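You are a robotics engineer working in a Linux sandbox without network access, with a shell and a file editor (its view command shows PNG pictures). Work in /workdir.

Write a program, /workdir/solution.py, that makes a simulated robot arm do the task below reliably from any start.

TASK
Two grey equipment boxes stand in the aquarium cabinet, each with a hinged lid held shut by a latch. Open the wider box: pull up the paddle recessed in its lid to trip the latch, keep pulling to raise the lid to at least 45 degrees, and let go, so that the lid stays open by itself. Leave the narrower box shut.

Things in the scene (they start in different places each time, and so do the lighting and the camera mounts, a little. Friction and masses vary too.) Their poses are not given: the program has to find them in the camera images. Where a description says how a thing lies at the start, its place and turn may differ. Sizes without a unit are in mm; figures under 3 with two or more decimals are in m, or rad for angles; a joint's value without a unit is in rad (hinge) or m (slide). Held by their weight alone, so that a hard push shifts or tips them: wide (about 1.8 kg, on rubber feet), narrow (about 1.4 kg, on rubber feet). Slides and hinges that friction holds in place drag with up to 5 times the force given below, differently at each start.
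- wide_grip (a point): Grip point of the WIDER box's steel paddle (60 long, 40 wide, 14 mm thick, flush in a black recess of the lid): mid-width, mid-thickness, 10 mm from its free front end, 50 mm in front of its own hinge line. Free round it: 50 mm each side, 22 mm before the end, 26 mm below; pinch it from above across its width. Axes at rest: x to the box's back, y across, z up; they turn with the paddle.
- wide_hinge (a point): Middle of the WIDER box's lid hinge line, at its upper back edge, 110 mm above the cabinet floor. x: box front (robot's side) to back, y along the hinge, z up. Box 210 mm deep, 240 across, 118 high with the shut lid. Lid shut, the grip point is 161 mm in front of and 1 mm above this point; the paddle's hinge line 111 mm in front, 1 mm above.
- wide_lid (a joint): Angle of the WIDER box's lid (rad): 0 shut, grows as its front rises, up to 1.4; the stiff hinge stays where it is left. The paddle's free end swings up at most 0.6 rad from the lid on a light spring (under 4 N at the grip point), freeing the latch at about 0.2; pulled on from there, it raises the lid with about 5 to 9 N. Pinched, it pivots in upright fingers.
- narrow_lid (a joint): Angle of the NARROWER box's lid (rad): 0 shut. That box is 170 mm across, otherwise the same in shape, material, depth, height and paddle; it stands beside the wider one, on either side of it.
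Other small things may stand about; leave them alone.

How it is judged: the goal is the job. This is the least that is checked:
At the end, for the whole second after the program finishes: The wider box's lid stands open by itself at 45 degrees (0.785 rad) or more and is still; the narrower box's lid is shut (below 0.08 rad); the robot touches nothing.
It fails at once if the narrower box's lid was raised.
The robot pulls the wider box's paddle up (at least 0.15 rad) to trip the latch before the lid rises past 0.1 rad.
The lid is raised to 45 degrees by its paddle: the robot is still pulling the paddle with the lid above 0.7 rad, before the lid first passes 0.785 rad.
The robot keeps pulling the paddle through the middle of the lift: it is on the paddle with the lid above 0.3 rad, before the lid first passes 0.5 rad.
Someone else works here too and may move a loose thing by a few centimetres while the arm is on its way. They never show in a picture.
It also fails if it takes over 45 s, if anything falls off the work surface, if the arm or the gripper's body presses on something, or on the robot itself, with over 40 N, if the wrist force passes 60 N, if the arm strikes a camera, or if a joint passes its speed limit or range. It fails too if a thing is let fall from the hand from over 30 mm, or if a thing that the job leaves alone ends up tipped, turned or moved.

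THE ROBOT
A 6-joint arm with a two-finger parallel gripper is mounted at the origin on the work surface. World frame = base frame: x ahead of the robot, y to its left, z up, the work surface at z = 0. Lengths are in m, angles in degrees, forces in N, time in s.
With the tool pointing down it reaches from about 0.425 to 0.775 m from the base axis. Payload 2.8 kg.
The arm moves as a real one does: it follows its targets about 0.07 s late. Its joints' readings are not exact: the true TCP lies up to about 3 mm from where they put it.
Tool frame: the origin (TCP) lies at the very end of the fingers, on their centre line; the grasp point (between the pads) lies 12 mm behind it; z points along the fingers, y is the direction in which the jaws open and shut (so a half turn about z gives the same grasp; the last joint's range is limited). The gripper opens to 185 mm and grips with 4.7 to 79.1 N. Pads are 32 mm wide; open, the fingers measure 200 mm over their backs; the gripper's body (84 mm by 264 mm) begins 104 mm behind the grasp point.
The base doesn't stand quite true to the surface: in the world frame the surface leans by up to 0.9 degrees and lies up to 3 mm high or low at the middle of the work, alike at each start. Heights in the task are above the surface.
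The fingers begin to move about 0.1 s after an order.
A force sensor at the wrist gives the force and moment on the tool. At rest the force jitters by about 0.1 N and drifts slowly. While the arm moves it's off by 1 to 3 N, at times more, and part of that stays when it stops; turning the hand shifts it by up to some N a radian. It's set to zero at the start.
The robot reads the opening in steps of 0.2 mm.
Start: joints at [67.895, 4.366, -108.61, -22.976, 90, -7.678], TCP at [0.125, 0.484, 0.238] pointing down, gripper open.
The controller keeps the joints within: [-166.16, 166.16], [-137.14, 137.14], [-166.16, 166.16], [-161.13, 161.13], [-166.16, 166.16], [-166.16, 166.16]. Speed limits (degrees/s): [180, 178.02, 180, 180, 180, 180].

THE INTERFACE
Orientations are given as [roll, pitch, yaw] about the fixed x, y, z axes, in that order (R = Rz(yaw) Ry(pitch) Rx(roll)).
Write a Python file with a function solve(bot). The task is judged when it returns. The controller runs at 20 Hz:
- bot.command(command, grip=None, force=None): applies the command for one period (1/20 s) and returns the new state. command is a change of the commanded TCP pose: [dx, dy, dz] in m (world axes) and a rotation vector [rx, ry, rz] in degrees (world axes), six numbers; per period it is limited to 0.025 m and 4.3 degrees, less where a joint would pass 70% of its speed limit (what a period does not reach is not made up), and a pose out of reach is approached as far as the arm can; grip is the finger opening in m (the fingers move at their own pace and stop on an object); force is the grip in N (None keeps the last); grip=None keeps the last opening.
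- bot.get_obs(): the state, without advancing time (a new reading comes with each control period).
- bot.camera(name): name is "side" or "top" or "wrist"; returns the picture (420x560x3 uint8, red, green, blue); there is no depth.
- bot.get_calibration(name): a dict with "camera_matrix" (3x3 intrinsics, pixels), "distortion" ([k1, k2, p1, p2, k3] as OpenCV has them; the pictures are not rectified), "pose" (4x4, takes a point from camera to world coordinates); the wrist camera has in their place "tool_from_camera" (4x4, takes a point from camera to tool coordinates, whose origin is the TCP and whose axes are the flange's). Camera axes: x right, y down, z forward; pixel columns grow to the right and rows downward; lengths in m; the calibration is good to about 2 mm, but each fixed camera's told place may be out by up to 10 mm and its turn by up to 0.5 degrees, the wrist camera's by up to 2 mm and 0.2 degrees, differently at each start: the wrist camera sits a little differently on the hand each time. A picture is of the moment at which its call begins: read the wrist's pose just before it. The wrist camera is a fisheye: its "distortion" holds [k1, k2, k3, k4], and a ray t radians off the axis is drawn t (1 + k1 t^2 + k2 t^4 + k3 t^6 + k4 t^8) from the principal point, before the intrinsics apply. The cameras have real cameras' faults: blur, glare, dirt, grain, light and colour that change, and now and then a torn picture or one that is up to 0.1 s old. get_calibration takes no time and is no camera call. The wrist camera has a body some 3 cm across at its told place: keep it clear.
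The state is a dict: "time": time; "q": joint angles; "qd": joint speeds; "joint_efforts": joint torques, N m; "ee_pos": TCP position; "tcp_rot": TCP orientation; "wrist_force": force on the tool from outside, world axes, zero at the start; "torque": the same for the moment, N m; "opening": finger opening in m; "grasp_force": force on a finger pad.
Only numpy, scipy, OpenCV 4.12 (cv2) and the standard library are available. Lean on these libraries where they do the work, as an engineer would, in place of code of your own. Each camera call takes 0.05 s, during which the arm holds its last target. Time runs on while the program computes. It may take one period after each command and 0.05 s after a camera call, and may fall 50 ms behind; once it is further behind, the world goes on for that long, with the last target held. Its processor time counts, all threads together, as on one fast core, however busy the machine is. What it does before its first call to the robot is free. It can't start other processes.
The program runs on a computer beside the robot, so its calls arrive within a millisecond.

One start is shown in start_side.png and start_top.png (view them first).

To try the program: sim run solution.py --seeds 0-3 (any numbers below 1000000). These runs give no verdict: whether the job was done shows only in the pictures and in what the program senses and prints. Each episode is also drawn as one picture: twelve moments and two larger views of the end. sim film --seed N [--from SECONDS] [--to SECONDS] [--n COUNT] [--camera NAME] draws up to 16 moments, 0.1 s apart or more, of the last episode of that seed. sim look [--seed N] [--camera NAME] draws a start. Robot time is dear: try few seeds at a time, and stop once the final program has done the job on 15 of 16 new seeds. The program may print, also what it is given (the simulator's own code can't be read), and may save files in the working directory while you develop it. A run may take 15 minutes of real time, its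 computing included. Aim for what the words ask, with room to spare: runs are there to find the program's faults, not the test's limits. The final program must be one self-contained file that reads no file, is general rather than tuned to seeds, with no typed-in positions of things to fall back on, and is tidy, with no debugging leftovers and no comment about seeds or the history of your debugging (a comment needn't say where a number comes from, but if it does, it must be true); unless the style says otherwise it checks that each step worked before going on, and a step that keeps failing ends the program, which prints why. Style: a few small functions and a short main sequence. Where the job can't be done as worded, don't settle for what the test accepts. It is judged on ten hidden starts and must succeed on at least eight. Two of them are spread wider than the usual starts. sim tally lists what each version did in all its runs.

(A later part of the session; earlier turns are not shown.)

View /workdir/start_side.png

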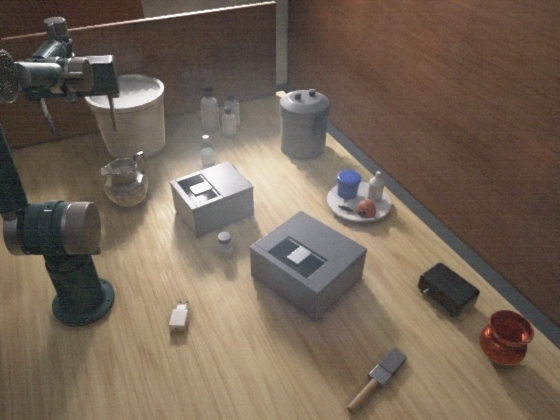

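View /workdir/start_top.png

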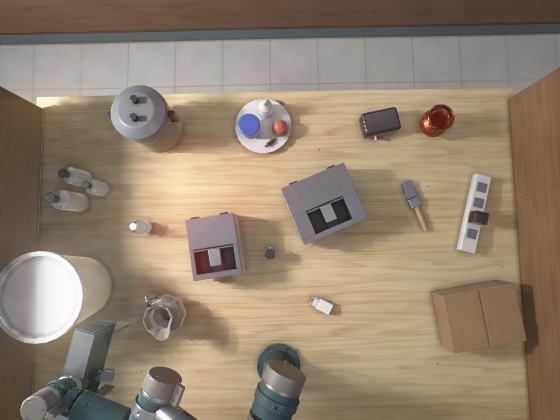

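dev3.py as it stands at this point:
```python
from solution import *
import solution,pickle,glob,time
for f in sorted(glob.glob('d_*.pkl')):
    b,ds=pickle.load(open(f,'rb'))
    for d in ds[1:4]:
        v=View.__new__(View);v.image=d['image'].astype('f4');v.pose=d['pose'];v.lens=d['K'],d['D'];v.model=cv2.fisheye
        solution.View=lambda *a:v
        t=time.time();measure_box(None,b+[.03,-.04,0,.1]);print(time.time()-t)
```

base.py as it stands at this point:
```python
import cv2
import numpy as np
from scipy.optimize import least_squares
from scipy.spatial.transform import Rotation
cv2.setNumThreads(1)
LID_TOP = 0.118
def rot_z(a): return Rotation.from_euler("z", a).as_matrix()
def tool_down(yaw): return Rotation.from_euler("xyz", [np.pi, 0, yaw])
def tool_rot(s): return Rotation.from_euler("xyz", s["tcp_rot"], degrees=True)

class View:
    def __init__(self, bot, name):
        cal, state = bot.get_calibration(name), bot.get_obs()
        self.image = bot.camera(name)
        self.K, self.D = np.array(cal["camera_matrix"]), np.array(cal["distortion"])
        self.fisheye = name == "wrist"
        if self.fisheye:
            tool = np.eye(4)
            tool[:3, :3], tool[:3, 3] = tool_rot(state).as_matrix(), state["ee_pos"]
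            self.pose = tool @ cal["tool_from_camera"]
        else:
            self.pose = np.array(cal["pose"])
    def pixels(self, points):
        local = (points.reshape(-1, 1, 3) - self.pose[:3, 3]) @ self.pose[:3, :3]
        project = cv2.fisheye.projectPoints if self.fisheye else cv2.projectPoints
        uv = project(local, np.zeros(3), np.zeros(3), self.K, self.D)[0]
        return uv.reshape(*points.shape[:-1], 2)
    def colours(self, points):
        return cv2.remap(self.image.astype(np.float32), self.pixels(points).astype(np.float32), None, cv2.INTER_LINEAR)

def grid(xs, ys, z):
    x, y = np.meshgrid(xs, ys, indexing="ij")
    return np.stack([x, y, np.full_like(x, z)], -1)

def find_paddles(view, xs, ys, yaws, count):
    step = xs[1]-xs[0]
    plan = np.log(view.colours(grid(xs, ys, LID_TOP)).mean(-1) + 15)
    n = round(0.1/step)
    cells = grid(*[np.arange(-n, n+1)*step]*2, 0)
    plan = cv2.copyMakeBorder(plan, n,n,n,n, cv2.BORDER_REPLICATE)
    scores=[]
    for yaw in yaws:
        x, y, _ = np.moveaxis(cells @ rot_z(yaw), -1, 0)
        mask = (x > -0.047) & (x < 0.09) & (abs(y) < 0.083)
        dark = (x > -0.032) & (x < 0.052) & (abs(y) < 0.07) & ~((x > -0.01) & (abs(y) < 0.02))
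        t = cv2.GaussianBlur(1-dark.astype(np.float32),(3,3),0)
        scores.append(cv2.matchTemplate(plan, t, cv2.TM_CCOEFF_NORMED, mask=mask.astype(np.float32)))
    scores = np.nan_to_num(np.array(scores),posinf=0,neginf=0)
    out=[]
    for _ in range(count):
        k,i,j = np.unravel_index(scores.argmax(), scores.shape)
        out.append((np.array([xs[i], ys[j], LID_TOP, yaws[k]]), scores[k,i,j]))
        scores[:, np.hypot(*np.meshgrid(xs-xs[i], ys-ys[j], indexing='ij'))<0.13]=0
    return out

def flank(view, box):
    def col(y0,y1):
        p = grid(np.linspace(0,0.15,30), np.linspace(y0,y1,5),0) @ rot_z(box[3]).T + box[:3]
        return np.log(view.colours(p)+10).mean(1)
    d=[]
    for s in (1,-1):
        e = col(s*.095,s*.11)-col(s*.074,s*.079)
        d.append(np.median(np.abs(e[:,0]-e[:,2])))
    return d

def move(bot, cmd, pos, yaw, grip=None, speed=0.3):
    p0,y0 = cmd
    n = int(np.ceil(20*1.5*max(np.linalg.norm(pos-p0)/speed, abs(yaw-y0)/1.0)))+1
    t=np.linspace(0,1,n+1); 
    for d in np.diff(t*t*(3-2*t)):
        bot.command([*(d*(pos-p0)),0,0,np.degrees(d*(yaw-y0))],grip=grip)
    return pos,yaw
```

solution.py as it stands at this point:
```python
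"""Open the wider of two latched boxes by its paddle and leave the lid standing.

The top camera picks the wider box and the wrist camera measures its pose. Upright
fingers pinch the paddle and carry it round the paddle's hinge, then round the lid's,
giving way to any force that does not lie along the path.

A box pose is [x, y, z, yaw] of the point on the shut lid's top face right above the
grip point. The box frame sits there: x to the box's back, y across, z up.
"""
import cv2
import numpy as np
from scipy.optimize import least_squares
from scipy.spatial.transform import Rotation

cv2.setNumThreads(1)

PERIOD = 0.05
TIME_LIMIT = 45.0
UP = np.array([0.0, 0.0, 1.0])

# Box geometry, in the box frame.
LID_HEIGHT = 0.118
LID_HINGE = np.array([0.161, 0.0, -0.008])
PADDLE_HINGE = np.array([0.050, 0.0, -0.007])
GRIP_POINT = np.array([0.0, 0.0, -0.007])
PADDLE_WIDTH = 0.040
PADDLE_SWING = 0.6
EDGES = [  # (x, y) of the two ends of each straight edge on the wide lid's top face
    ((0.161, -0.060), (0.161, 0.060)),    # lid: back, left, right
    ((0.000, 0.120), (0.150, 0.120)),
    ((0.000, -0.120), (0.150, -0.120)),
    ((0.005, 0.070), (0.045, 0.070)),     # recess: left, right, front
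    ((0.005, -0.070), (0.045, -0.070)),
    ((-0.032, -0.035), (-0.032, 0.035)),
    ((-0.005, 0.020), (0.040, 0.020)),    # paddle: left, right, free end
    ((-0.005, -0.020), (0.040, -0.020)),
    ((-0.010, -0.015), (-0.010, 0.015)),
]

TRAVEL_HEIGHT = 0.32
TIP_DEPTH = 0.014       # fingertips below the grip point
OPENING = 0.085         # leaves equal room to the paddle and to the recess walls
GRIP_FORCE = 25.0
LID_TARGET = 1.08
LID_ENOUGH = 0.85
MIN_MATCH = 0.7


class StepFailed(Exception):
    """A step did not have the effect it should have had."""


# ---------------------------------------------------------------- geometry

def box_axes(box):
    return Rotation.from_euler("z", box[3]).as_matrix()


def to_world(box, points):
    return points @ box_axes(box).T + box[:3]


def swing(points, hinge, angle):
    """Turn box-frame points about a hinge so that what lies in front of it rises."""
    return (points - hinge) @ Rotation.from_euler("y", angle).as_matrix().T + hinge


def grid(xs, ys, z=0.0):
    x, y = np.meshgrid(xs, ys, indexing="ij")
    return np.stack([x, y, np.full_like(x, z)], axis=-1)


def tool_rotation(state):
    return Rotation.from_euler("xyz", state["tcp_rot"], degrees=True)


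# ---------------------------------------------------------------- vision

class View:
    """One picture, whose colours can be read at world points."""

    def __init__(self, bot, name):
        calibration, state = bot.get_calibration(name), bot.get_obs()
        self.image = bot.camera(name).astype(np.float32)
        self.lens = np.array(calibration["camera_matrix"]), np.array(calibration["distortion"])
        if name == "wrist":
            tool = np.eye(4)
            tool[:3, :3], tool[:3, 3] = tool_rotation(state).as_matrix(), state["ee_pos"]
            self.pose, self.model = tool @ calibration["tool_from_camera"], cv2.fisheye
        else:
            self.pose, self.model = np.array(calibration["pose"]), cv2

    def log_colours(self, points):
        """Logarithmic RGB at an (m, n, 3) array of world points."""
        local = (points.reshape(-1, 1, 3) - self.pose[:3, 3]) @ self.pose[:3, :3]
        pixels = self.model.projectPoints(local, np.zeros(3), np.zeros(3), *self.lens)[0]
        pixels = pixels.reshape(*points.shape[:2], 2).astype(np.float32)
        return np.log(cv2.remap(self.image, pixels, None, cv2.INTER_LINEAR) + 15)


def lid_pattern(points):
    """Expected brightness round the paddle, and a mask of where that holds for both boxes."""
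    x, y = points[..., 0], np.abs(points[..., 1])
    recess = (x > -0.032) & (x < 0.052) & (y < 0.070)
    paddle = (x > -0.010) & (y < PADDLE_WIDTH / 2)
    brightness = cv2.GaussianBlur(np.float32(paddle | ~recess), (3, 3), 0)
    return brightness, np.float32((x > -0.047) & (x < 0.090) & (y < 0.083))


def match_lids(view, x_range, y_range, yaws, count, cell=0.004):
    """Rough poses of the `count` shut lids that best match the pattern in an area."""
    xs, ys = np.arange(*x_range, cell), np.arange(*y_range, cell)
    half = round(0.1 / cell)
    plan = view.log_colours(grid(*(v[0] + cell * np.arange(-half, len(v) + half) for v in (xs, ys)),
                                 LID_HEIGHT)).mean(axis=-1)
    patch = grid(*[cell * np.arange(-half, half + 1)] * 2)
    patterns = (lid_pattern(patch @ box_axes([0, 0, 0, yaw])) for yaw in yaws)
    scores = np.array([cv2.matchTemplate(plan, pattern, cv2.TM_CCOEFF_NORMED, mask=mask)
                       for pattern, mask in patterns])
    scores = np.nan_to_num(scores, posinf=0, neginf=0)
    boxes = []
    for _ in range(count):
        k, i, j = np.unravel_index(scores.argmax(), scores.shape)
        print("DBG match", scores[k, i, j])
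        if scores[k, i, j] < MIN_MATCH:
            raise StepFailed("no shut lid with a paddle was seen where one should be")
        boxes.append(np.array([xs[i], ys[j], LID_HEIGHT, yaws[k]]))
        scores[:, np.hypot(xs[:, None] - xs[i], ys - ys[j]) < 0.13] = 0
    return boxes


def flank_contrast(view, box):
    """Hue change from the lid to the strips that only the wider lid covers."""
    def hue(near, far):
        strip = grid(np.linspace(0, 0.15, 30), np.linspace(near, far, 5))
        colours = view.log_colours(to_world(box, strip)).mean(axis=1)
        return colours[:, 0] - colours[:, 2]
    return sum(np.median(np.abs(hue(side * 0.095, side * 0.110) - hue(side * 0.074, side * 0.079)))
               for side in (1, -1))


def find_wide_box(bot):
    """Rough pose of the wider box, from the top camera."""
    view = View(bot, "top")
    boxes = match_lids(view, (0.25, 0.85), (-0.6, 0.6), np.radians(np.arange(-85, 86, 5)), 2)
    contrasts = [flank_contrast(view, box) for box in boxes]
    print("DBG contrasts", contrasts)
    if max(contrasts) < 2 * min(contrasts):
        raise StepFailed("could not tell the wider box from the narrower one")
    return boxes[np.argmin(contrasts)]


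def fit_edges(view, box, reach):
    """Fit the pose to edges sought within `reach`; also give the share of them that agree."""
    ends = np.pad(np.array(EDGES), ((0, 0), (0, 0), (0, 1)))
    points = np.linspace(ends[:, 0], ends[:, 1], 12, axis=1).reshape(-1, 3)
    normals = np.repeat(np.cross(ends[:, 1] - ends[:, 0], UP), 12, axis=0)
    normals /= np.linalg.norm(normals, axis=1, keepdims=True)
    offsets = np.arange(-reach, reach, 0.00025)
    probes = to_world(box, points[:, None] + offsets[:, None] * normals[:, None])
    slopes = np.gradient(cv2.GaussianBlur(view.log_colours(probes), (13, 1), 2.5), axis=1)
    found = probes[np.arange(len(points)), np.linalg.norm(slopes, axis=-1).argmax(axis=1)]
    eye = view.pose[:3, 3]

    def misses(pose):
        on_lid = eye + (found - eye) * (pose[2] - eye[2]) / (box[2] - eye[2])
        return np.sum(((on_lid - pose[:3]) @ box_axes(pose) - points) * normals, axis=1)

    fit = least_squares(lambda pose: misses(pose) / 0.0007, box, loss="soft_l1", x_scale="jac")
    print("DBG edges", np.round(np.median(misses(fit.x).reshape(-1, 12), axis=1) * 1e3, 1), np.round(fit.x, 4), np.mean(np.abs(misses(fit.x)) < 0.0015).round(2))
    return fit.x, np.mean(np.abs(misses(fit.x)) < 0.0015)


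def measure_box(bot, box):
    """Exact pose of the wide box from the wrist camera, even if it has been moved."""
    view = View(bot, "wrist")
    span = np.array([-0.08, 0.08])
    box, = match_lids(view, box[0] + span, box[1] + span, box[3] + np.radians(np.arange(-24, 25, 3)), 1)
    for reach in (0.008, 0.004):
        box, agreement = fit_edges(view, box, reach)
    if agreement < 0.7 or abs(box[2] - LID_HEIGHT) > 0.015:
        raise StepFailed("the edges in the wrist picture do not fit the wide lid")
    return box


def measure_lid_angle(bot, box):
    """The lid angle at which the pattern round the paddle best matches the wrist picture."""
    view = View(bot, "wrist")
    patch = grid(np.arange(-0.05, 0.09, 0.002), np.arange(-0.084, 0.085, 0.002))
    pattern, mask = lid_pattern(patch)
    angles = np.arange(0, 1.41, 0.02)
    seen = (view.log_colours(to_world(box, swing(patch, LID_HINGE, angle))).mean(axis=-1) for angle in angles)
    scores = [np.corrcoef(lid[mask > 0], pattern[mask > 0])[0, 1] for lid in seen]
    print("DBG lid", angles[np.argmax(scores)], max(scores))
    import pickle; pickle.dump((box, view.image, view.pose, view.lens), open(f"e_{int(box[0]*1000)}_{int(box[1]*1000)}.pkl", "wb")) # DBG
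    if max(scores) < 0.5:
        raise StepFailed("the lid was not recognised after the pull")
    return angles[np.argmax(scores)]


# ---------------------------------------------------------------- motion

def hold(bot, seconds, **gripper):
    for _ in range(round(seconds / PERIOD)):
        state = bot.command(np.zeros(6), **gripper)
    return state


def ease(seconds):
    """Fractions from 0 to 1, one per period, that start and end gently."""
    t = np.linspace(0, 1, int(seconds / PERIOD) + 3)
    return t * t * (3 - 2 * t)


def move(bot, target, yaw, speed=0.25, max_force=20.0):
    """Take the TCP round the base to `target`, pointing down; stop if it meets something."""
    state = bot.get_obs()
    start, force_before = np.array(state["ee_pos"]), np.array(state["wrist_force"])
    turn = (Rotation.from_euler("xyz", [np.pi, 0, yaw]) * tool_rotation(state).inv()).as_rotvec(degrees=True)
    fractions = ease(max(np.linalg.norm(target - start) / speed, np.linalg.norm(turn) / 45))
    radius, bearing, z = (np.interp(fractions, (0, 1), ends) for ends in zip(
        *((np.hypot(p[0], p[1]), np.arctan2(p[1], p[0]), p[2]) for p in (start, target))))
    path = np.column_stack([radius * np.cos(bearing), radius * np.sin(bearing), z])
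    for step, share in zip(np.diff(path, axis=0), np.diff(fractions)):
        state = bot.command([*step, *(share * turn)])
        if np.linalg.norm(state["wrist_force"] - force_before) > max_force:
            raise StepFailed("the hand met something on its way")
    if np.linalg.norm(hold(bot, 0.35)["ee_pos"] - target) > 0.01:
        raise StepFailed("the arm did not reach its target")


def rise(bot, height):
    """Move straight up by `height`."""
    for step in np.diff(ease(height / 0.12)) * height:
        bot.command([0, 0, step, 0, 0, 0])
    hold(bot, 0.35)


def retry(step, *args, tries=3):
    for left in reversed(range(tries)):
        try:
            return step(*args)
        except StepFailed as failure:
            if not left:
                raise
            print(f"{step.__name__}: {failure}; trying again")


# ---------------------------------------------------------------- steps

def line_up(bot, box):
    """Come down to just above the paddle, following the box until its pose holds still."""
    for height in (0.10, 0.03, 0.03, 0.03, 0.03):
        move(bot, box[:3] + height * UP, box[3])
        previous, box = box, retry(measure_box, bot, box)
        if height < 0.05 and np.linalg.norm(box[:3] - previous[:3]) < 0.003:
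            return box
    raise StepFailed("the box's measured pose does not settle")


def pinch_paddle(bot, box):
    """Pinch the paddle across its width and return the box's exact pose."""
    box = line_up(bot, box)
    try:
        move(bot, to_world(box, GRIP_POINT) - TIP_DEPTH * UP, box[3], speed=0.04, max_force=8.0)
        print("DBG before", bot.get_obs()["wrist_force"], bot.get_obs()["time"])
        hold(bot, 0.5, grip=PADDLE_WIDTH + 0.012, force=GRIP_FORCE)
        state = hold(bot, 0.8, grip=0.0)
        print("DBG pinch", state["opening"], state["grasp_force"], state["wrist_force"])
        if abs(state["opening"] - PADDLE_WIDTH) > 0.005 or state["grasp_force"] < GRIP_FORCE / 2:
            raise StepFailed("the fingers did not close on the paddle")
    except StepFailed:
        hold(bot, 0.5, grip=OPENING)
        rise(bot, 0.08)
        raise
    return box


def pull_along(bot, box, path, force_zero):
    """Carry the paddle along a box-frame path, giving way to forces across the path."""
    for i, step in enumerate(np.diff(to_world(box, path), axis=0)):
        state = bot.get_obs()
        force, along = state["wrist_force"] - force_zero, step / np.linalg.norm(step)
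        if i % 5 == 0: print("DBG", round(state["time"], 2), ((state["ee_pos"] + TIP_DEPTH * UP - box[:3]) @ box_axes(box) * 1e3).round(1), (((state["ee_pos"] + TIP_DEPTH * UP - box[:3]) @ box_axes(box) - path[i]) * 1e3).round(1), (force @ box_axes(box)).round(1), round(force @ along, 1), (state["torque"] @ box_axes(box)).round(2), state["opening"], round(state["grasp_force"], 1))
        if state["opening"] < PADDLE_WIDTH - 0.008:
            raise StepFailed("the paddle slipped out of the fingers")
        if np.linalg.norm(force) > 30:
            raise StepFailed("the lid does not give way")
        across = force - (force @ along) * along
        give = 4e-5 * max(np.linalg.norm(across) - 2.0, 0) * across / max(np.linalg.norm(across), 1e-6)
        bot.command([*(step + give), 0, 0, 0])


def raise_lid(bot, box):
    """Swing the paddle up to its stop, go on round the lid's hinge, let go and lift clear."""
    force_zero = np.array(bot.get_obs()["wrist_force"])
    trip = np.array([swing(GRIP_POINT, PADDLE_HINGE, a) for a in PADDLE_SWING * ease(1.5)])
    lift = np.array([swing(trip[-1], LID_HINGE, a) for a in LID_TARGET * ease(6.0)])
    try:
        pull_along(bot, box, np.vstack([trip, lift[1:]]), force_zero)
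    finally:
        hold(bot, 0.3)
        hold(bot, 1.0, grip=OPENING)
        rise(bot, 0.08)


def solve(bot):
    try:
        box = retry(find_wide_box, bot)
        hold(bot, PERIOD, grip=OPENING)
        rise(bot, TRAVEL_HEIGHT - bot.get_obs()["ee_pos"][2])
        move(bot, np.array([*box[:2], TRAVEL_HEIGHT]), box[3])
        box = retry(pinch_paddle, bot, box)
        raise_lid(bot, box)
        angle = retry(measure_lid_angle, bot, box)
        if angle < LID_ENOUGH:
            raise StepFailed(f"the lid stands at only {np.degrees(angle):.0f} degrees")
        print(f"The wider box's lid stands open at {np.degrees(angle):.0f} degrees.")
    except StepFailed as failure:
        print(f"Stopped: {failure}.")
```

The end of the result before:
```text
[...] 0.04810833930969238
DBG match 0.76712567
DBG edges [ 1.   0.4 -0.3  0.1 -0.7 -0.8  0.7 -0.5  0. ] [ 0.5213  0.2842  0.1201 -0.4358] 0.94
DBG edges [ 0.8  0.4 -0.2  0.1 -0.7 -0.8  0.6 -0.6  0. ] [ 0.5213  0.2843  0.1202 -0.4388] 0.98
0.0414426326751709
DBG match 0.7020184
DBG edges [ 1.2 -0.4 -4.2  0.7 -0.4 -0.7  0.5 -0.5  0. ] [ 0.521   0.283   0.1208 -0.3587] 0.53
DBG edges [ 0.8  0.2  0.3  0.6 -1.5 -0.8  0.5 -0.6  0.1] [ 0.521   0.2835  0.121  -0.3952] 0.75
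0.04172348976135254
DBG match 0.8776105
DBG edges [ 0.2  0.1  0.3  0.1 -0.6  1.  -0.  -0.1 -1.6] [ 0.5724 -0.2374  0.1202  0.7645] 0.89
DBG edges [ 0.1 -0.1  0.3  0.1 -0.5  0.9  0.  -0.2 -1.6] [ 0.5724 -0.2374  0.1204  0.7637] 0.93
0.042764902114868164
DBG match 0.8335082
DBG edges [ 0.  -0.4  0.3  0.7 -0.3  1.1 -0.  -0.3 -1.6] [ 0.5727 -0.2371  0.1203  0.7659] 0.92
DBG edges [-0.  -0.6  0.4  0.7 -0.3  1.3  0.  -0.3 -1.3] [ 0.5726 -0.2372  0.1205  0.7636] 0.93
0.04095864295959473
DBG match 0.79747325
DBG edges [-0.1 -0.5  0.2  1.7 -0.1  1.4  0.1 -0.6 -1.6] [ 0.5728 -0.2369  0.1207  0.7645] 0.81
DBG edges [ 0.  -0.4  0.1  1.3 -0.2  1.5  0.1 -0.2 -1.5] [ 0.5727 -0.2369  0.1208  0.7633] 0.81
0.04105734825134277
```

```bash
cd /workdir; python3 - <<'E'
s=open('solution.py').read()
s=s.replace('''    def log_colours(self, points):
        """Logarithmic RGB at an (m, n, 3) array of world points."""''','''    def colours(self, points):
        """RGB at an (m, n, 3) array of world points."""''')
s=s.replace('''        return np.log(cv2.remap(self.image, pixels, None, cv2.INTER_LINEAR) + 15)
''','''        return cv2.remap(self.image, pixels, None, cv2.INTER_LINEAR)

    def log_colours(self, points):
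        """The same on a scale on which contrasts hardly depend on the light."""
        return np.log(self.colours(points) + 15)
''')
s=s.replace("GaussianBlur(view.log_colours(probes)","GaussianBlur(view.colours(probes)")
a=s.index("def measure_box");b=s.index("def measure_lid_angle")
s=s[:a]+'''def measure_box(bot, box, search):
    """Exact pose of the wide box from the wrist camera; `search` first if it may be far off."""
    view = View(bot, "wrist")
    if search:
        span, turns = np.array([-0.09, 0.09]), np.radians(np.arange(-30, 31, 2))
        box, = match_lids(view, box[0] + span, box[1] + span, box[3] + turns, 1, cell=0.003)
    for reach in (0.009, 0.007, 0.004):
        box, agreement = fit_edges(view, box, reach)
    if agreement < 0.7 or abs(box[2] - LID_HEIGHT) > 0.015:
        raise StepFailed("the edges in the wrist picture do not fit the wide lid")
    return box


'''+s[b:]
a=s.index("def line_up");b=s.index("def pinch_paddle")
s=s[:a]+'''def line_up(bot, box):
    """Measure the box from high up, then confirm the pose from just above the paddle."""
    move(bot, box[:3] + 0.14 * UP, box[3])
    first = retry(measure_box, bot, box, True)
    move(bot, first[:3] + 0.03 * UP, first[3], speed=0.15)
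    second = retry(measure_box, bot, first, False)
    if np.linalg.norm(second[:3] - first[:3]) > 0.005 or abs(second[3] - first[3]) > 0.03:
        raise StepFailed("the box is not where it was just measured")
    return second


'''+s[b:]
open('solution.py','w').write(s)
E
sed -i 's/t=time.time();measure_box.*/t=time.time();r=measure_box(None,b+[.03,-.04,0,.1],True) if d is ds[1] else measure_box(None,r,False);print(time.time()-t)/' dev3.py; python3 dev3.py; sim run solution.py --seeds 1-2
```

```text
DBG match 0.8181927
DBG edges [ 0.8  0.3 -0.2  0.  -0.5 -0.9  1.3 -0.3  0.1] [ 0.5215  0.2843  0.1197 -0.4371] 0.95
DBG edges [ 0.8  0.3 -0.1  0.  -0.6 -0.9  1.2 -0.3  0.1] [ 0.5215  0.2843  0.12   -0.4372] 0.94
DBG edges [ 0.6  0.2 -0.1 -0.  -0.4 -0.9  1.2 -0.2  0.2] [ 0.5215  0.2842  0.1197 -0.4369] 0.96
0.09661078453063965
DBG edges [ 1.   0.4 -0.3  0.1 -0.5 -1.   0.9 -0.7  0.1] [ 0.5215  0.2842  0.1204 -0.4389] 0.96
DBG edges [ 1.   0.4 -0.3  0.1 -0.5 -1.   0.9 -0.8  0. ] [ 0.5215  0.2842  0.1205 -0.4384] 0.95
DBG edges [ 0.8  0.3 -0.3  0.1 -0.5 -1.1  0.9 -0.7  0.2] [ 0.5215  0.2842  0.1203 -0.4384] 0.96
0.00888681411743164
DBG edges [ 1.3  0.6 -0.1  0.  -1.7 -1.1  0.7 -0.6  0.1] [ 0.5215  0.2841  0.1208 -0.4394] 0.9
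DBG edges [ 1.2  0.6 -0.   0.  -1.6 -1.   0.7 -0.8 -0. ] [ 0.5216  0.2841  0.1208 -0.4395] 0.91
DBG edges [ 1.1  0.6 -0.   0.  -1.6 -1.   0.8 -0.7  0. ] [ 0.5216  0.2841  0.1208 -0.4398] 0.92
0.008638620376586914
DBG match 0.88082856
DBG edges [ 0.   0.1 -0.   0.1 -0.1  0.9  0.7 -0.8 -1.2] [ 0.5724 -0.2374  0.121   0.764 ] 0.98
DBG edges [ 0.   0.1  0.1 -0.   0.1  0.8  0.7 -0.9 -1.1] [ 0.5725 -0.2374  0.1211  0.7648] 0.97
DBG edges [ 0.1  0.2  0.1 -0.1  0.1  0.9  0.7 -0.8 -1.1] [ 0.5725 -0.2374  0.121   0.7647] 0.98
0.09261035919189453
DBG edges [-0.1 -0.5  0.4  0.2 -0.2  1.   0.5 -0.9 -0.9] [ 0.5728 -0.2371  0.1208  0.7652] 0.96
DBG edges [-0.2 -0.5  0.4  0.2 -0.2  1.   0.5 -1.  -0.7] [ 0.5728 -0.2371  0.1209  0.7652] 0.94
DBG edges [-0.1 -0.5  0.4  0.2 -0.2  0.9  0.5 -0.9 -0.7] [ 0.5727 -0.2372  0.1208  0.7643] 0.98
0.008413553237915039
DBG edges [-0.2 -0.7  0.1  1.1 -0.1  1.2  0.6 -0.9 -1. ] [ 0.5729 -0.2369  0.121   0.7639] 0.88
DBG edges [-0.1 -0.5  0.1  1.  -0.   1.3  0.7 -0.8 -1. ] [ 0.5729 -0.2369  0.121   0.7643] 0.88
DBG edges [-0.1 -0.5  0.2  1.  -0.   1.3  0.5 -0.8 -1. ] [ 0.5729 -0.237   0.1209  0.7647] 0.89
0.007956266403198242
seed 1: ran (21.99 s, 0.54 s of it while the program computed)
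  peaks (forces smoothed over 0.04 s; joint_speed as a share of its limit): {'wrist_N': 16.67, 'joint_speed': 0.31}
  printed:
    DBG match 0.9212776
    DBG match 0.8909187
    DBG contrasts [np.float32(0.6536987), np.float32(0.014574051)]
    DBG match 0.87743396
    DBG edges [ 0.3 -0.1  0.2  0.4 -0.   0.5  0.2 -0.8 -0.9] [ 0.5726 -0.2374  0.1206  0.7649] 0.95
    DBG edges [ 0.3 -0.1  0.2  0.5 -0.2  0.5  0.3 -0.7 -0.9] [ 0.5726 -0.2374  0.1206  0.7643] 0.96
    DBG edges [ 0.2 -0.2  0.2  0.5 -0.2  0.5  0.3 -0.7 -0.7] [ 0.5726 -0.2374  0.1207  0.7645] 0.98
    DBG edges [-0.  -0.2  0.2  0.4 -0.   1.4  0.5 -0.6 -1.4] [ 0.5728 -0.2368  0.1208  0.7642] 0.89
    DBG edges [-0.1 -0.3  0.   0.5  0.   1.5  0.5 -0.6 -1.4] [ 0.5728 -0.2368  0.1208  0.7638] 0.83
    DBG edges [-0.1 -0.4  0.   0.6 -0.   1.5  0.5 -0.8 -1.3] [ 0.5727 -0.2369  0.1208  0.7643] 0.86
    DBG before [-0.97120946 -0.2690187   0.12567849] 9.075
    DBG pinch 0.039831 24.951622188091278 [ 0.3452008  -1.21059327 -2.06114875]
    DBG 10.38 [-0.5  0.3 -8.5] [-0.5  0.3 -1.5] [0. 0. 0.] 0.0 [-0.41  0.    0.24] 0.039831 25.0
    DBG 10.62 [-0.6  0.4 -8.6] [-0.6  0.4 -3.5] [ 2.4 -5.9  0.6] 0.7 [-1.77 -0.6   0.03] 0.039831 25.0
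    DBG 10.88 [-1.2  2.3 -7.5] [-1.7  2.3 -7.4] [ 1.9 -4.5 -5.2] -4.8 [-1.63 -0.14 -0.21] 0.039831 25.0
    DBG 11.12 [-1.1  2.5 -2.8] [-3.   2.5 -9.3] [ 2.6  0.2 -7.5] -6.4 [-0.49 -0.24 -0.13] 0.039831 25.0
    DBG 11.38 [1.9 1.1 7. ] [-2.2  1.1 -6. ] [-2.5  4.8 -7.3] -7.7 [ 0.65  1.04 -0.03] 0.039831 25.0
    DBG 11.62 [ 6.   0.4 14.7] [-0.7  0.4 -3.4] [-4.   3.4 -8.9] -9.7 [ 0.33  1.29 -0.06] 0.039831 25.0
    DBG 11.88 [ 8.6  0.3 18.7] [ 0.1  0.3 -2.3] [-4.2  2.4 -9.1] -9.9 [ 0.11  1.35 -0.1 ] 0.039831 25.0
    DBG 12.12 [ 9.3  0.4 19.5] [ 0.5  0.4 -2. ] [ -3.2  -0.2 -10.1] -10.6 [-0.46  1.16 -0.14] 0.039831 25.0
    DBG 12.38 [ 9.5  0.4 20.9] [ 0.4  0.4 -2.4] [ -3.8   0.2 -10.3] -10.9 [-0.44  1.23 -0.14] 0.039831 25.0
    DBG 12.62 [10.2  0.6 23.7] [ 0.4  0.6 -2.7] [ -3.5   0.7 -10.1] -10.6 [-0.39  1.27 -0.08] 0.039831 25.0
    DBG 12.88 [11.2  0.6 27.8] [ 0.3  0.6 -3. ] [ -2.7   1.2 -10.3] -10.7 [-0.21  1.09 -0.08] 0.039831 25.0
    DBG 13.12 [12.7  0.6 33.1] [ 0.2  0.6 -3.2] [-3.1  1.6 -9.9] -10.4 [-0.12  1.23 -0.08] 0.039831 25.0
    DBG 13.38 [14.5  0.6 39.4] [-0.   0.6 -3.5] [-3.6  2.1 -9.8] -10.4 [-0.01  1.29 -0.08] 0.039831 25.0
    DBG 13.62 [17.1  0.6 46.5] [-0.2  0.6 -3.6] [ -3.7   2.  -10.2] -10.8 [ 0.05  1.33 -0.06] 0.039831 25.0
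    DBG 13.88 [20.4  0.6 54.3] [-0.2  0.6 -3.6] [-3.7  2.2 -9.8] -10.5 [ 0.09  1.26 -0.06] 0.039831 25.0
    DBG 14.12 [24.3  0.6 62.3] [-0.4  0.6 -3.7] [ -3.6   1.9 -10. ] -10.5 [ 0.    1.27 -0.05] 0.039831 25.0
    DBG 14.38 [29.   0.6 70.6] [-0.6  0.6 -3.8] [-3.7  1.7 -9.9] -10.4 [-0.13  1.21 -0.07] 0.039831 25.0
    DBG 14.62 [34.5  0.7 78.8] [-0.7  0.7 -3.8] [-3.7  1.1 -9.9] -10.2 [-0.24  1.33 -0.07] 0.039831 25.0
    DBG 14.88 [40.8  0.7 86.9] [-0.6  0.7 -3.8] [-3.9  0.4 -9.8] -10.0 [-0.37  1.3  -0.08] 0.039831 25.0
    DBG 15.12 [47.7  0.8 94.5] [-0.5  0.8 -3.9] [-4.3  0.2 -9.8] -10.1 [-0.42  1.26 -0.08] 0.039831 25.0
    DBG 15.38 [ 55.3   1.1 102.5] [-0.2  1.1 -3.1] [ -3.5   0.7 -11. ] -10.0 [-0.11  1.13 -0.01] 0.039831 25.0
    DBG 15.62 [ 63.5   1.1 109.3] [ 0.4  1.1 -2.8] [ -3.5   1.5 -11.3] -9.8 [-0.04  1.09  0.02] 0.039831 25.0
    DBG 15.88 [ 71.7   1.5 112.9] [ 0.9  1.5 -5.2] [ -2.8   1.3 -12.4] -9.4 [-0.2   0.9   0.02] 0.039831 25.0
    DBG 16.12 [ 80.1   1.6 117. ] [ 1.7  1.6 -6.2] [ -2.4   1.3 -12.9] -8.9 [-0.16  0.78 -0.01] 0.039831 25.0
    DBG 16.38 [ 88.5   2.  120. ] [ 2.7  2.  -7.6] [ -1.7   1.2 -13.6] -8.1 [-0.17  0.64  0.  ] 0.039831 25.0
    DBG 16.62 [ 96.7   2.3 122.1] [ 3.9  2.3 -9.1] [ -1.1   1.6 -14.4] -7.2 [-0.16  0.54 -0.02] 0.039831 25.0
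    DBG 16.88 [104.    2.4 123.5] [  4.9   2.4 -10.7] [ -1.1   1.6 -14.8] -6.9 [-0.14  0.54 -0.02] 0.039831 25.0
    DBG 17.12 [110.6   2.6 123.9] [  5.9   2.6 -12.5] [ -1.    1.7 -14.5] -6.2 [-0.14  0.55 -0.02] 0.039831 25.0
    DBG 17.38 [116.2   2.9 123.6] [  7.    2.9 -14.5] [ -1.3   1.3 -15. ] -6.2 [-0.15  0.56 -0.02] 0.039831 25.0
    DBG 17.62 [120.6   3.1 122.7] [  8.    3.1 -16.6] [ -1.2   1.7 -14.4] -5.6 [-0.15  0.56  0.01] 0.039831 25.0
    DBG 17.88 [123.    3.  122.4] [  8.5   3.  -17.5] [-5.   2.9 -7.5] -7.0 [ 0.33  1.53 -0.  ] 0.039831 25.0
    DBG lid 1.34 0.4336389181327054
    measure_lid_angle: the lid was not recognised after the pull; trying again
    DBG lid 1.34 0.43580725383673913
    measure_lid_angle: the lid was not recognised after the pull; trying again
    DBG lid 1.34 0.43338162841389427
    Stopped: the lid was not recognised after the pull.
seed 2: ran (20.71 s, 0.46 s of it while the program computed)
  peaks (forces smoothed over 0.04 s; joint_speed as a share of its limit): {'wrist_N': 12.48, 'joint_speed': 0.31}
  printed:
    DBG match 0.91084915
    DBG match 0.903817
    DBG contrasts [np.float32(0.6368563), np.float32(0.024496078)]
    DBG match 0.815565
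    DBG edges [ 0.6  0.4 -0.4 -0.1 -0.5 -1.7  0.7 -0.1  0.2] [ 0.5217  0.2842  0.1196 -0.4379] 0.88
    DBG edges [ 0.6  0.3 -0.5 -0.  -0.5 -1.7  0.7 -0.2  0.3] [ 0.5218  0.2841  0.1197 -0.4385] 0.9
    DBG edges [ 0.5  0.3 -0.4 -0.1 -0.5 -1.7  0.6 -0.3  0.3] [ 0.5217  0.2841  0.1197 -0.4382] 0.93
    DBG edges [ 1.7  0.6  0.   0.1 -0.9 -0.8  0.6 -0.6  0.1] [ 0.5217  0.2836  0.1203 -0.4412] 0.91
    DBG edges [ 1.4  0.6  0.1  0.  -0.9 -0.7  0.6 -0.6  0. ] [ 0.5217  0.2836  0.1204 -0.4407] 0.9
    DBG edges [ 0.9  0.6  0.1 -0.  -0.8 -0.7  0.6 -0.6  0. ] [ 0.5216  0.2836  0.1203 -0.4408] 0.94
    DBG before [-0.86348473 -0.42512132 -0.0045761 ] 7.9583
    DBG pinch 0.039831 24.954636096954346 [-3.52123678  4.39040853 -1.06032504]
    DBG 9.26 [-0.2 -0.8 -8.7] [-0.2 -0.8 -1.7] [0. 0. 0.] 0.0 [ 0.76  1.04 -0.04] 0.039831 25.0
    DBG 9.51 [-0.3 -0.9 -8.8] [-0.3 -0.9 -3.7] [4.4 3.8 0.8] 1.0 [ 1.77 -0.03  0.1 ] 0.039831 25.0
    DBG 9.76 [-0.8 -2.2 -7.4] [-1.3 -2.2 -7.4] [ 7.1  3.4 -5. ] -3.8 [ 1.71 -0.47  0.24] 0.039831 25.0
    DBG 10.01 [-0.6 -2.5 -3.5] [-2.5 -2.5 -9.9] [ 1.6  2.5 -6.5] -5.8 [1.32 0.87 0.31] 0.039831 25.0
    DBG 10.26 [ 0.9 -2.5  2.3] [ -3.2  -2.5 -10.6] [-0.4  0.2 -6.7] -6.3 [0.94 1.45 0.32] 0.039831 25.0
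    DBG 10.51 [ 3.5 -2.8  7.5] [ -3.3  -2.8 -10.6] [-0.9 -0.7 -7.1] -6.6 [0.67 1.51 0.29] 0.039831 25.0
    DBG 10.76 [ 5.9 -3.  10.7] [ -2.7  -3.  -10.3] [-0.8 -1.  -7.8] -6.9 [0.6  1.48 0.28] 0.039831 25.0
    DBG 11.01 [ 6.6 -3.1 11.2] [ -2.2  -3.1 -10.3] [-0.  -0.8 -8.3] -8.2 [0.75 1.38 0.29] 0.039831 25.0
    DBG 11.26 [ 9.  -2.6 15.2] [-0.1 -2.6 -8. ] [ 1.6 -5.  -9.7] -9.2 [-0.34  1.01  0.21] 0.039831 25.0
    DBG 11.51 [12.2 -1.6 21.9] [ 2.4 -1.6 -4.6] [ 0.2 -4.4 -9.6] -9.3 [-0.36  1.35  0.03] 0.039831 25.0
    DBG 11.76 [13.8 -1.4 26.9] [ 2.9 -1.4 -3.9] [-0.  -3.  -9.3] -9.0 [-0.24  1.47 -0.06] 0.039831 25.0
    DBG 12.01 [15.7 -1.3 32.6] [ 3.3 -1.3 -3.8] [  1.4  -1.8 -10.4] -9.5 [0.38 1.14 0.02] 0.039831 25.0
    DBG 12.26 [18.1 -1.3 38.7] [ 3.5 -1.3 -4.1] [  1.8  -0.5 -10.9] -9.7 [0.68 1.06 0.04] 0.039831 25.0
    DBG 12.51 [20.8 -1.5 45.5] [ 3.5 -1.5 -4.6] [ 0.1 -2.3 -9.2] -8.5 [ 0.23  1.49 -0.05] 0.039831 25.0
    DBG 12.76 [24.4 -1.8 53. ] [ 3.7 -1.8 -4.8] [-0.2 -2.3 -8.9] -8.1 [ 0.21  1.5  -0.08] 0.039831 25.0
    DBG 13.01 [28.7 -2.1 60.9] [ 3.9 -2.1 -5.1] [-0.4 -2.2 -9.3] -8.3 [ 0.17  1.52 -0.09] 0.039831 25.0
    DBG 13.26 [33.8 -2.3 68.9] [ 4.2 -2.3 -5.4] [-0.7 -1.7 -8.9] -7.9 [ 0.18  1.52 -0.12] 0.039831 25.0
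    DBG 13.51 [39.7 -2.5 77. ] [ 4.5 -2.5 -5.6] [-0.6 -1.7 -8.8] -7.4 [ 0.27  1.55 -0.07] 0.039831 25.0
    DBG 13.76 [46.3 -2.7 85. ] [ 4.9 -2.7 -5.7] [-0.1 -2.  -9.3] -7.3 [ 0.28  1.53 -0.06] 0.039831 25.0
    DBG 14.01 [53.7 -2.8 94.1] [ 5.5 -2.8 -4.3] [ 0.3 -1.5 -9.8] -6.9 [ 0.46  1.32 -0.06] 0.039831 25.0
    DBG 14.26 [ 61.3  -2.9 101. ] [ 5.8 -2.9 -4.6] [-0.4 -1.6 -8.9] -6.3 [ 0.29  1.54 -0.07] 0.039831 25.0
    DBG 14.51 [ 69.4  -3.5 106.6] [ 6.4 -3.5 -5.6] [-0.6 -2.9 -8.9] -6.1 [0.04 1.59 0.03] 0.039831 25.0
    DBG 14.76 [ 77.8  -4.  110.5] [ 7.  -4.  -7.5] [-0.6 -2.5 -8.9] -5.7 [ 0.12  1.52 -0.1 ] 0.039831 25.0
    DBG 15.01 [ 86.   -4.3 114.8] [ 7.5 -4.3 -8.4] [-0.8 -2.6 -8.7] -5.3 [ 0.12  1.52 -0.13] 0.039831 25.0
    DBG 15.26 [ 94.2  -4.9 118.2] [ 8.3 -4.9 -9.4] [ -0.1  -2.6 -10.3] -5.0 [ 0.14  1.37 -0.15] 0.039831 25.0
    DBG 15.51 [102.   -5.  121.3] [ 9.1 -5.  -9.9] [-2.3 -3.4 -6.3] -4.8 [-0.18  1.81 -0.11] 0.039831 25.0
    DBG 15.76 [108.7  -5.1 123.8] [  9.5  -5.1 -10.4] [-1.4 -1.4 -7.9] -4.4 [ 0.35  1.66 -0.08] 0.039831 25.0
    DBG 16.01 [114.8  -5.2 125.5] [ 10.1  -5.2 -11. ] [-1.3 -1.8 -7.3] -3.8 [ 0.39  1.7  -0.09] 0.039831 25.0
    DBG 16.26 [120.   -5.2 126.9] [ 10.8  -5.2 -11.2] [-1.7 -1.9 -5.8] -3.5 [ 0.28  1.85 -0.1 ] 0.039831 25.1
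    DBG 16.51 [123.9  -5.2 128.1] [ 11.4  -5.2 -11.2] [-2.2 -1.5 -4.6] -3.5 [ 0.33  1.96 -0.13] 0.039831 25.2
    DBG 16.76 [126.4  -5.2 128.9] [ 11.9  -5.2 -11. ] [-2.5 -1.9 -3.6] -3.4 [ 0.32  1.99 -0.12] 0.039831 25.1
    DBG lid 1.08 0.6087022907516297
    The wider box's lid stands open at 62 degrees.
seed 1 drawn, picture: /workdir/pics/film_5_1.png
seed 2 drawn, picture: /workdir/pics/film_5_2.png
2 run
```

```bash
cd /workdir; cat > dev4.py <<'E'
from solution import *
import pickle,glob,sys
rows=[]
for f in sorted(glob.glob('e_*.pkl'))[:6]:
    box,im,pose,lens=pickle.load(open(f,'rb'))
    v=View.__new__(View);v.image=im;v.pose=pose;v.lens=lens;v.model=cv2.fisheye
    im=cv2.resize(im[60:320,130:430],None,fx=2,fy=2,interpolation=cv2.INTER_CUBIC)
    rows.append(np.clip(im*1.3,0,255))
    print(f)
while len(rows)%2: rows.append(rows[0]*0)
cv2.imwrite('m.png',np.vstack([np.hstack(rows[i:i+2]) for i in range(0,len(rows),2)])[...,::-1])
E
python3 dev4.py; sim film --seed 1 --from 10 --to 22 --n 12 --camera side
```

View /workdir/m.png

View /workdir/pics/film_5_1.png

```text
e_521_283.pkl
e_572_-236.pkl
picture: /workdir/pics/part_0_1.png
[ WARN:0@0.257] global loadsave.cpp:1063 imwrite_ Unsupported depth image for selected encoder is fallbacked to CV_8U.
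```

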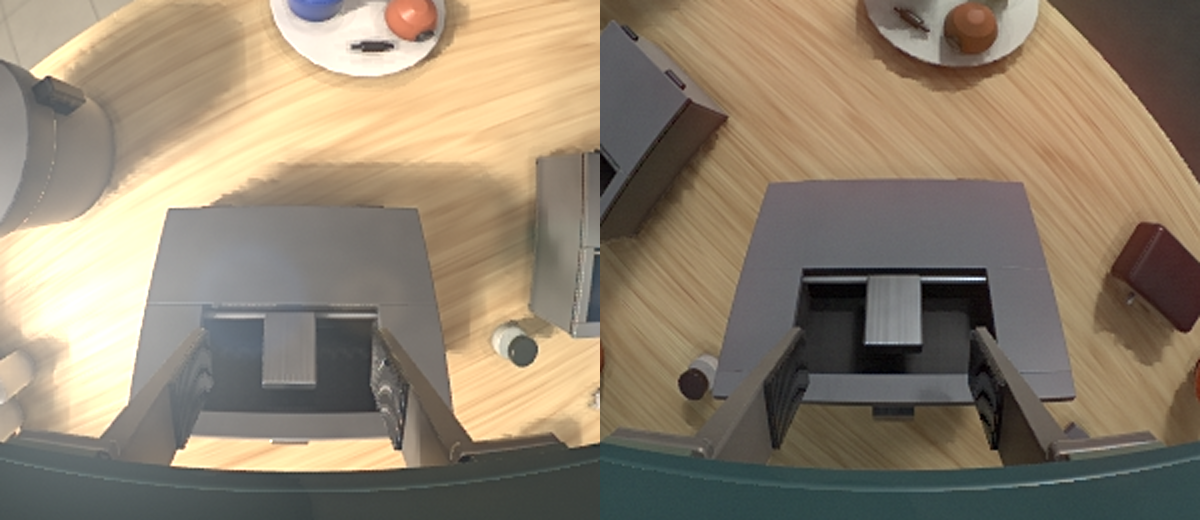

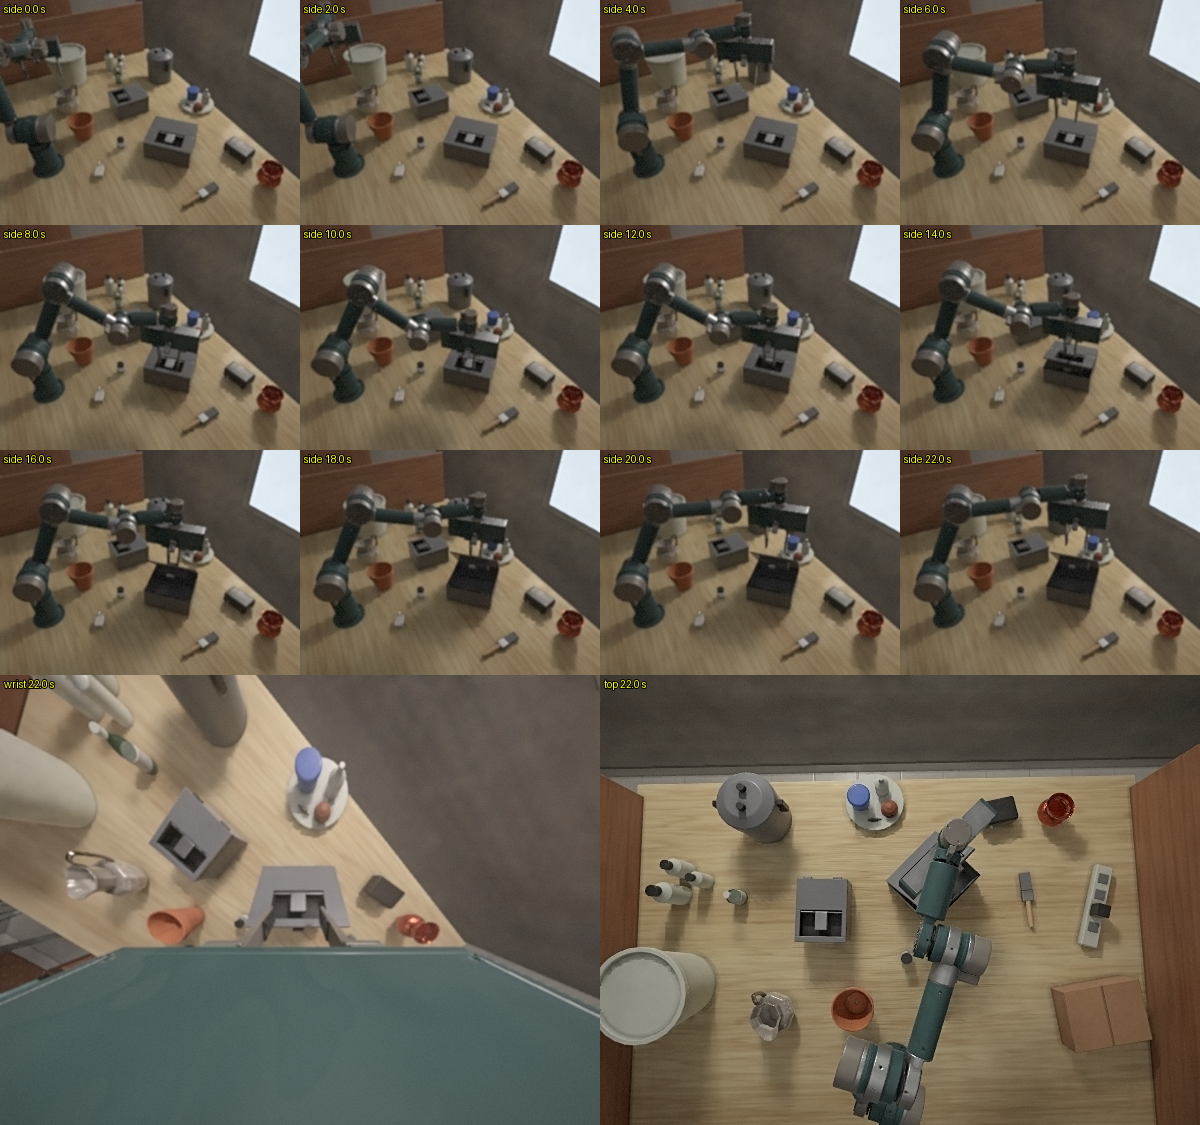

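```bash
cd /workdir; cat > dev5.py <<'E'
from solution import *
import pickle,glob,sys
rows=[]
for f in sorted(glob.glob('e_*.pkl')):
    box,im,pose,lens=pickle.load(open(f,'rb'))
    v=View.__new__(View);v.image=im;v.pose=pose;v.lens=lens;v.model=cv2.fisheye
    P=to_world(box,grid(np.linspace(.26,.06,400),np.linspace(.15,-.15,600),-.008))
    o=v.colours(P); o[198,::4]=(255,0,0); o[:,60][::4]=(255,0,0);o[:,540][::4]=(255,0,0)
    rows.append(o)
cv2.imwrite('m.png',np.hstack(rows)[...,::-1].astype('u1'))
E
python3 dev5.py; sim film --seed 1 --from 10.5 --to 19.5 --n 12 --camera wrist
```

View /workdir/m.png

View /workdir/pics/part_0_1.png

```text
picture: /workdir/pics/part_1_1.png
```

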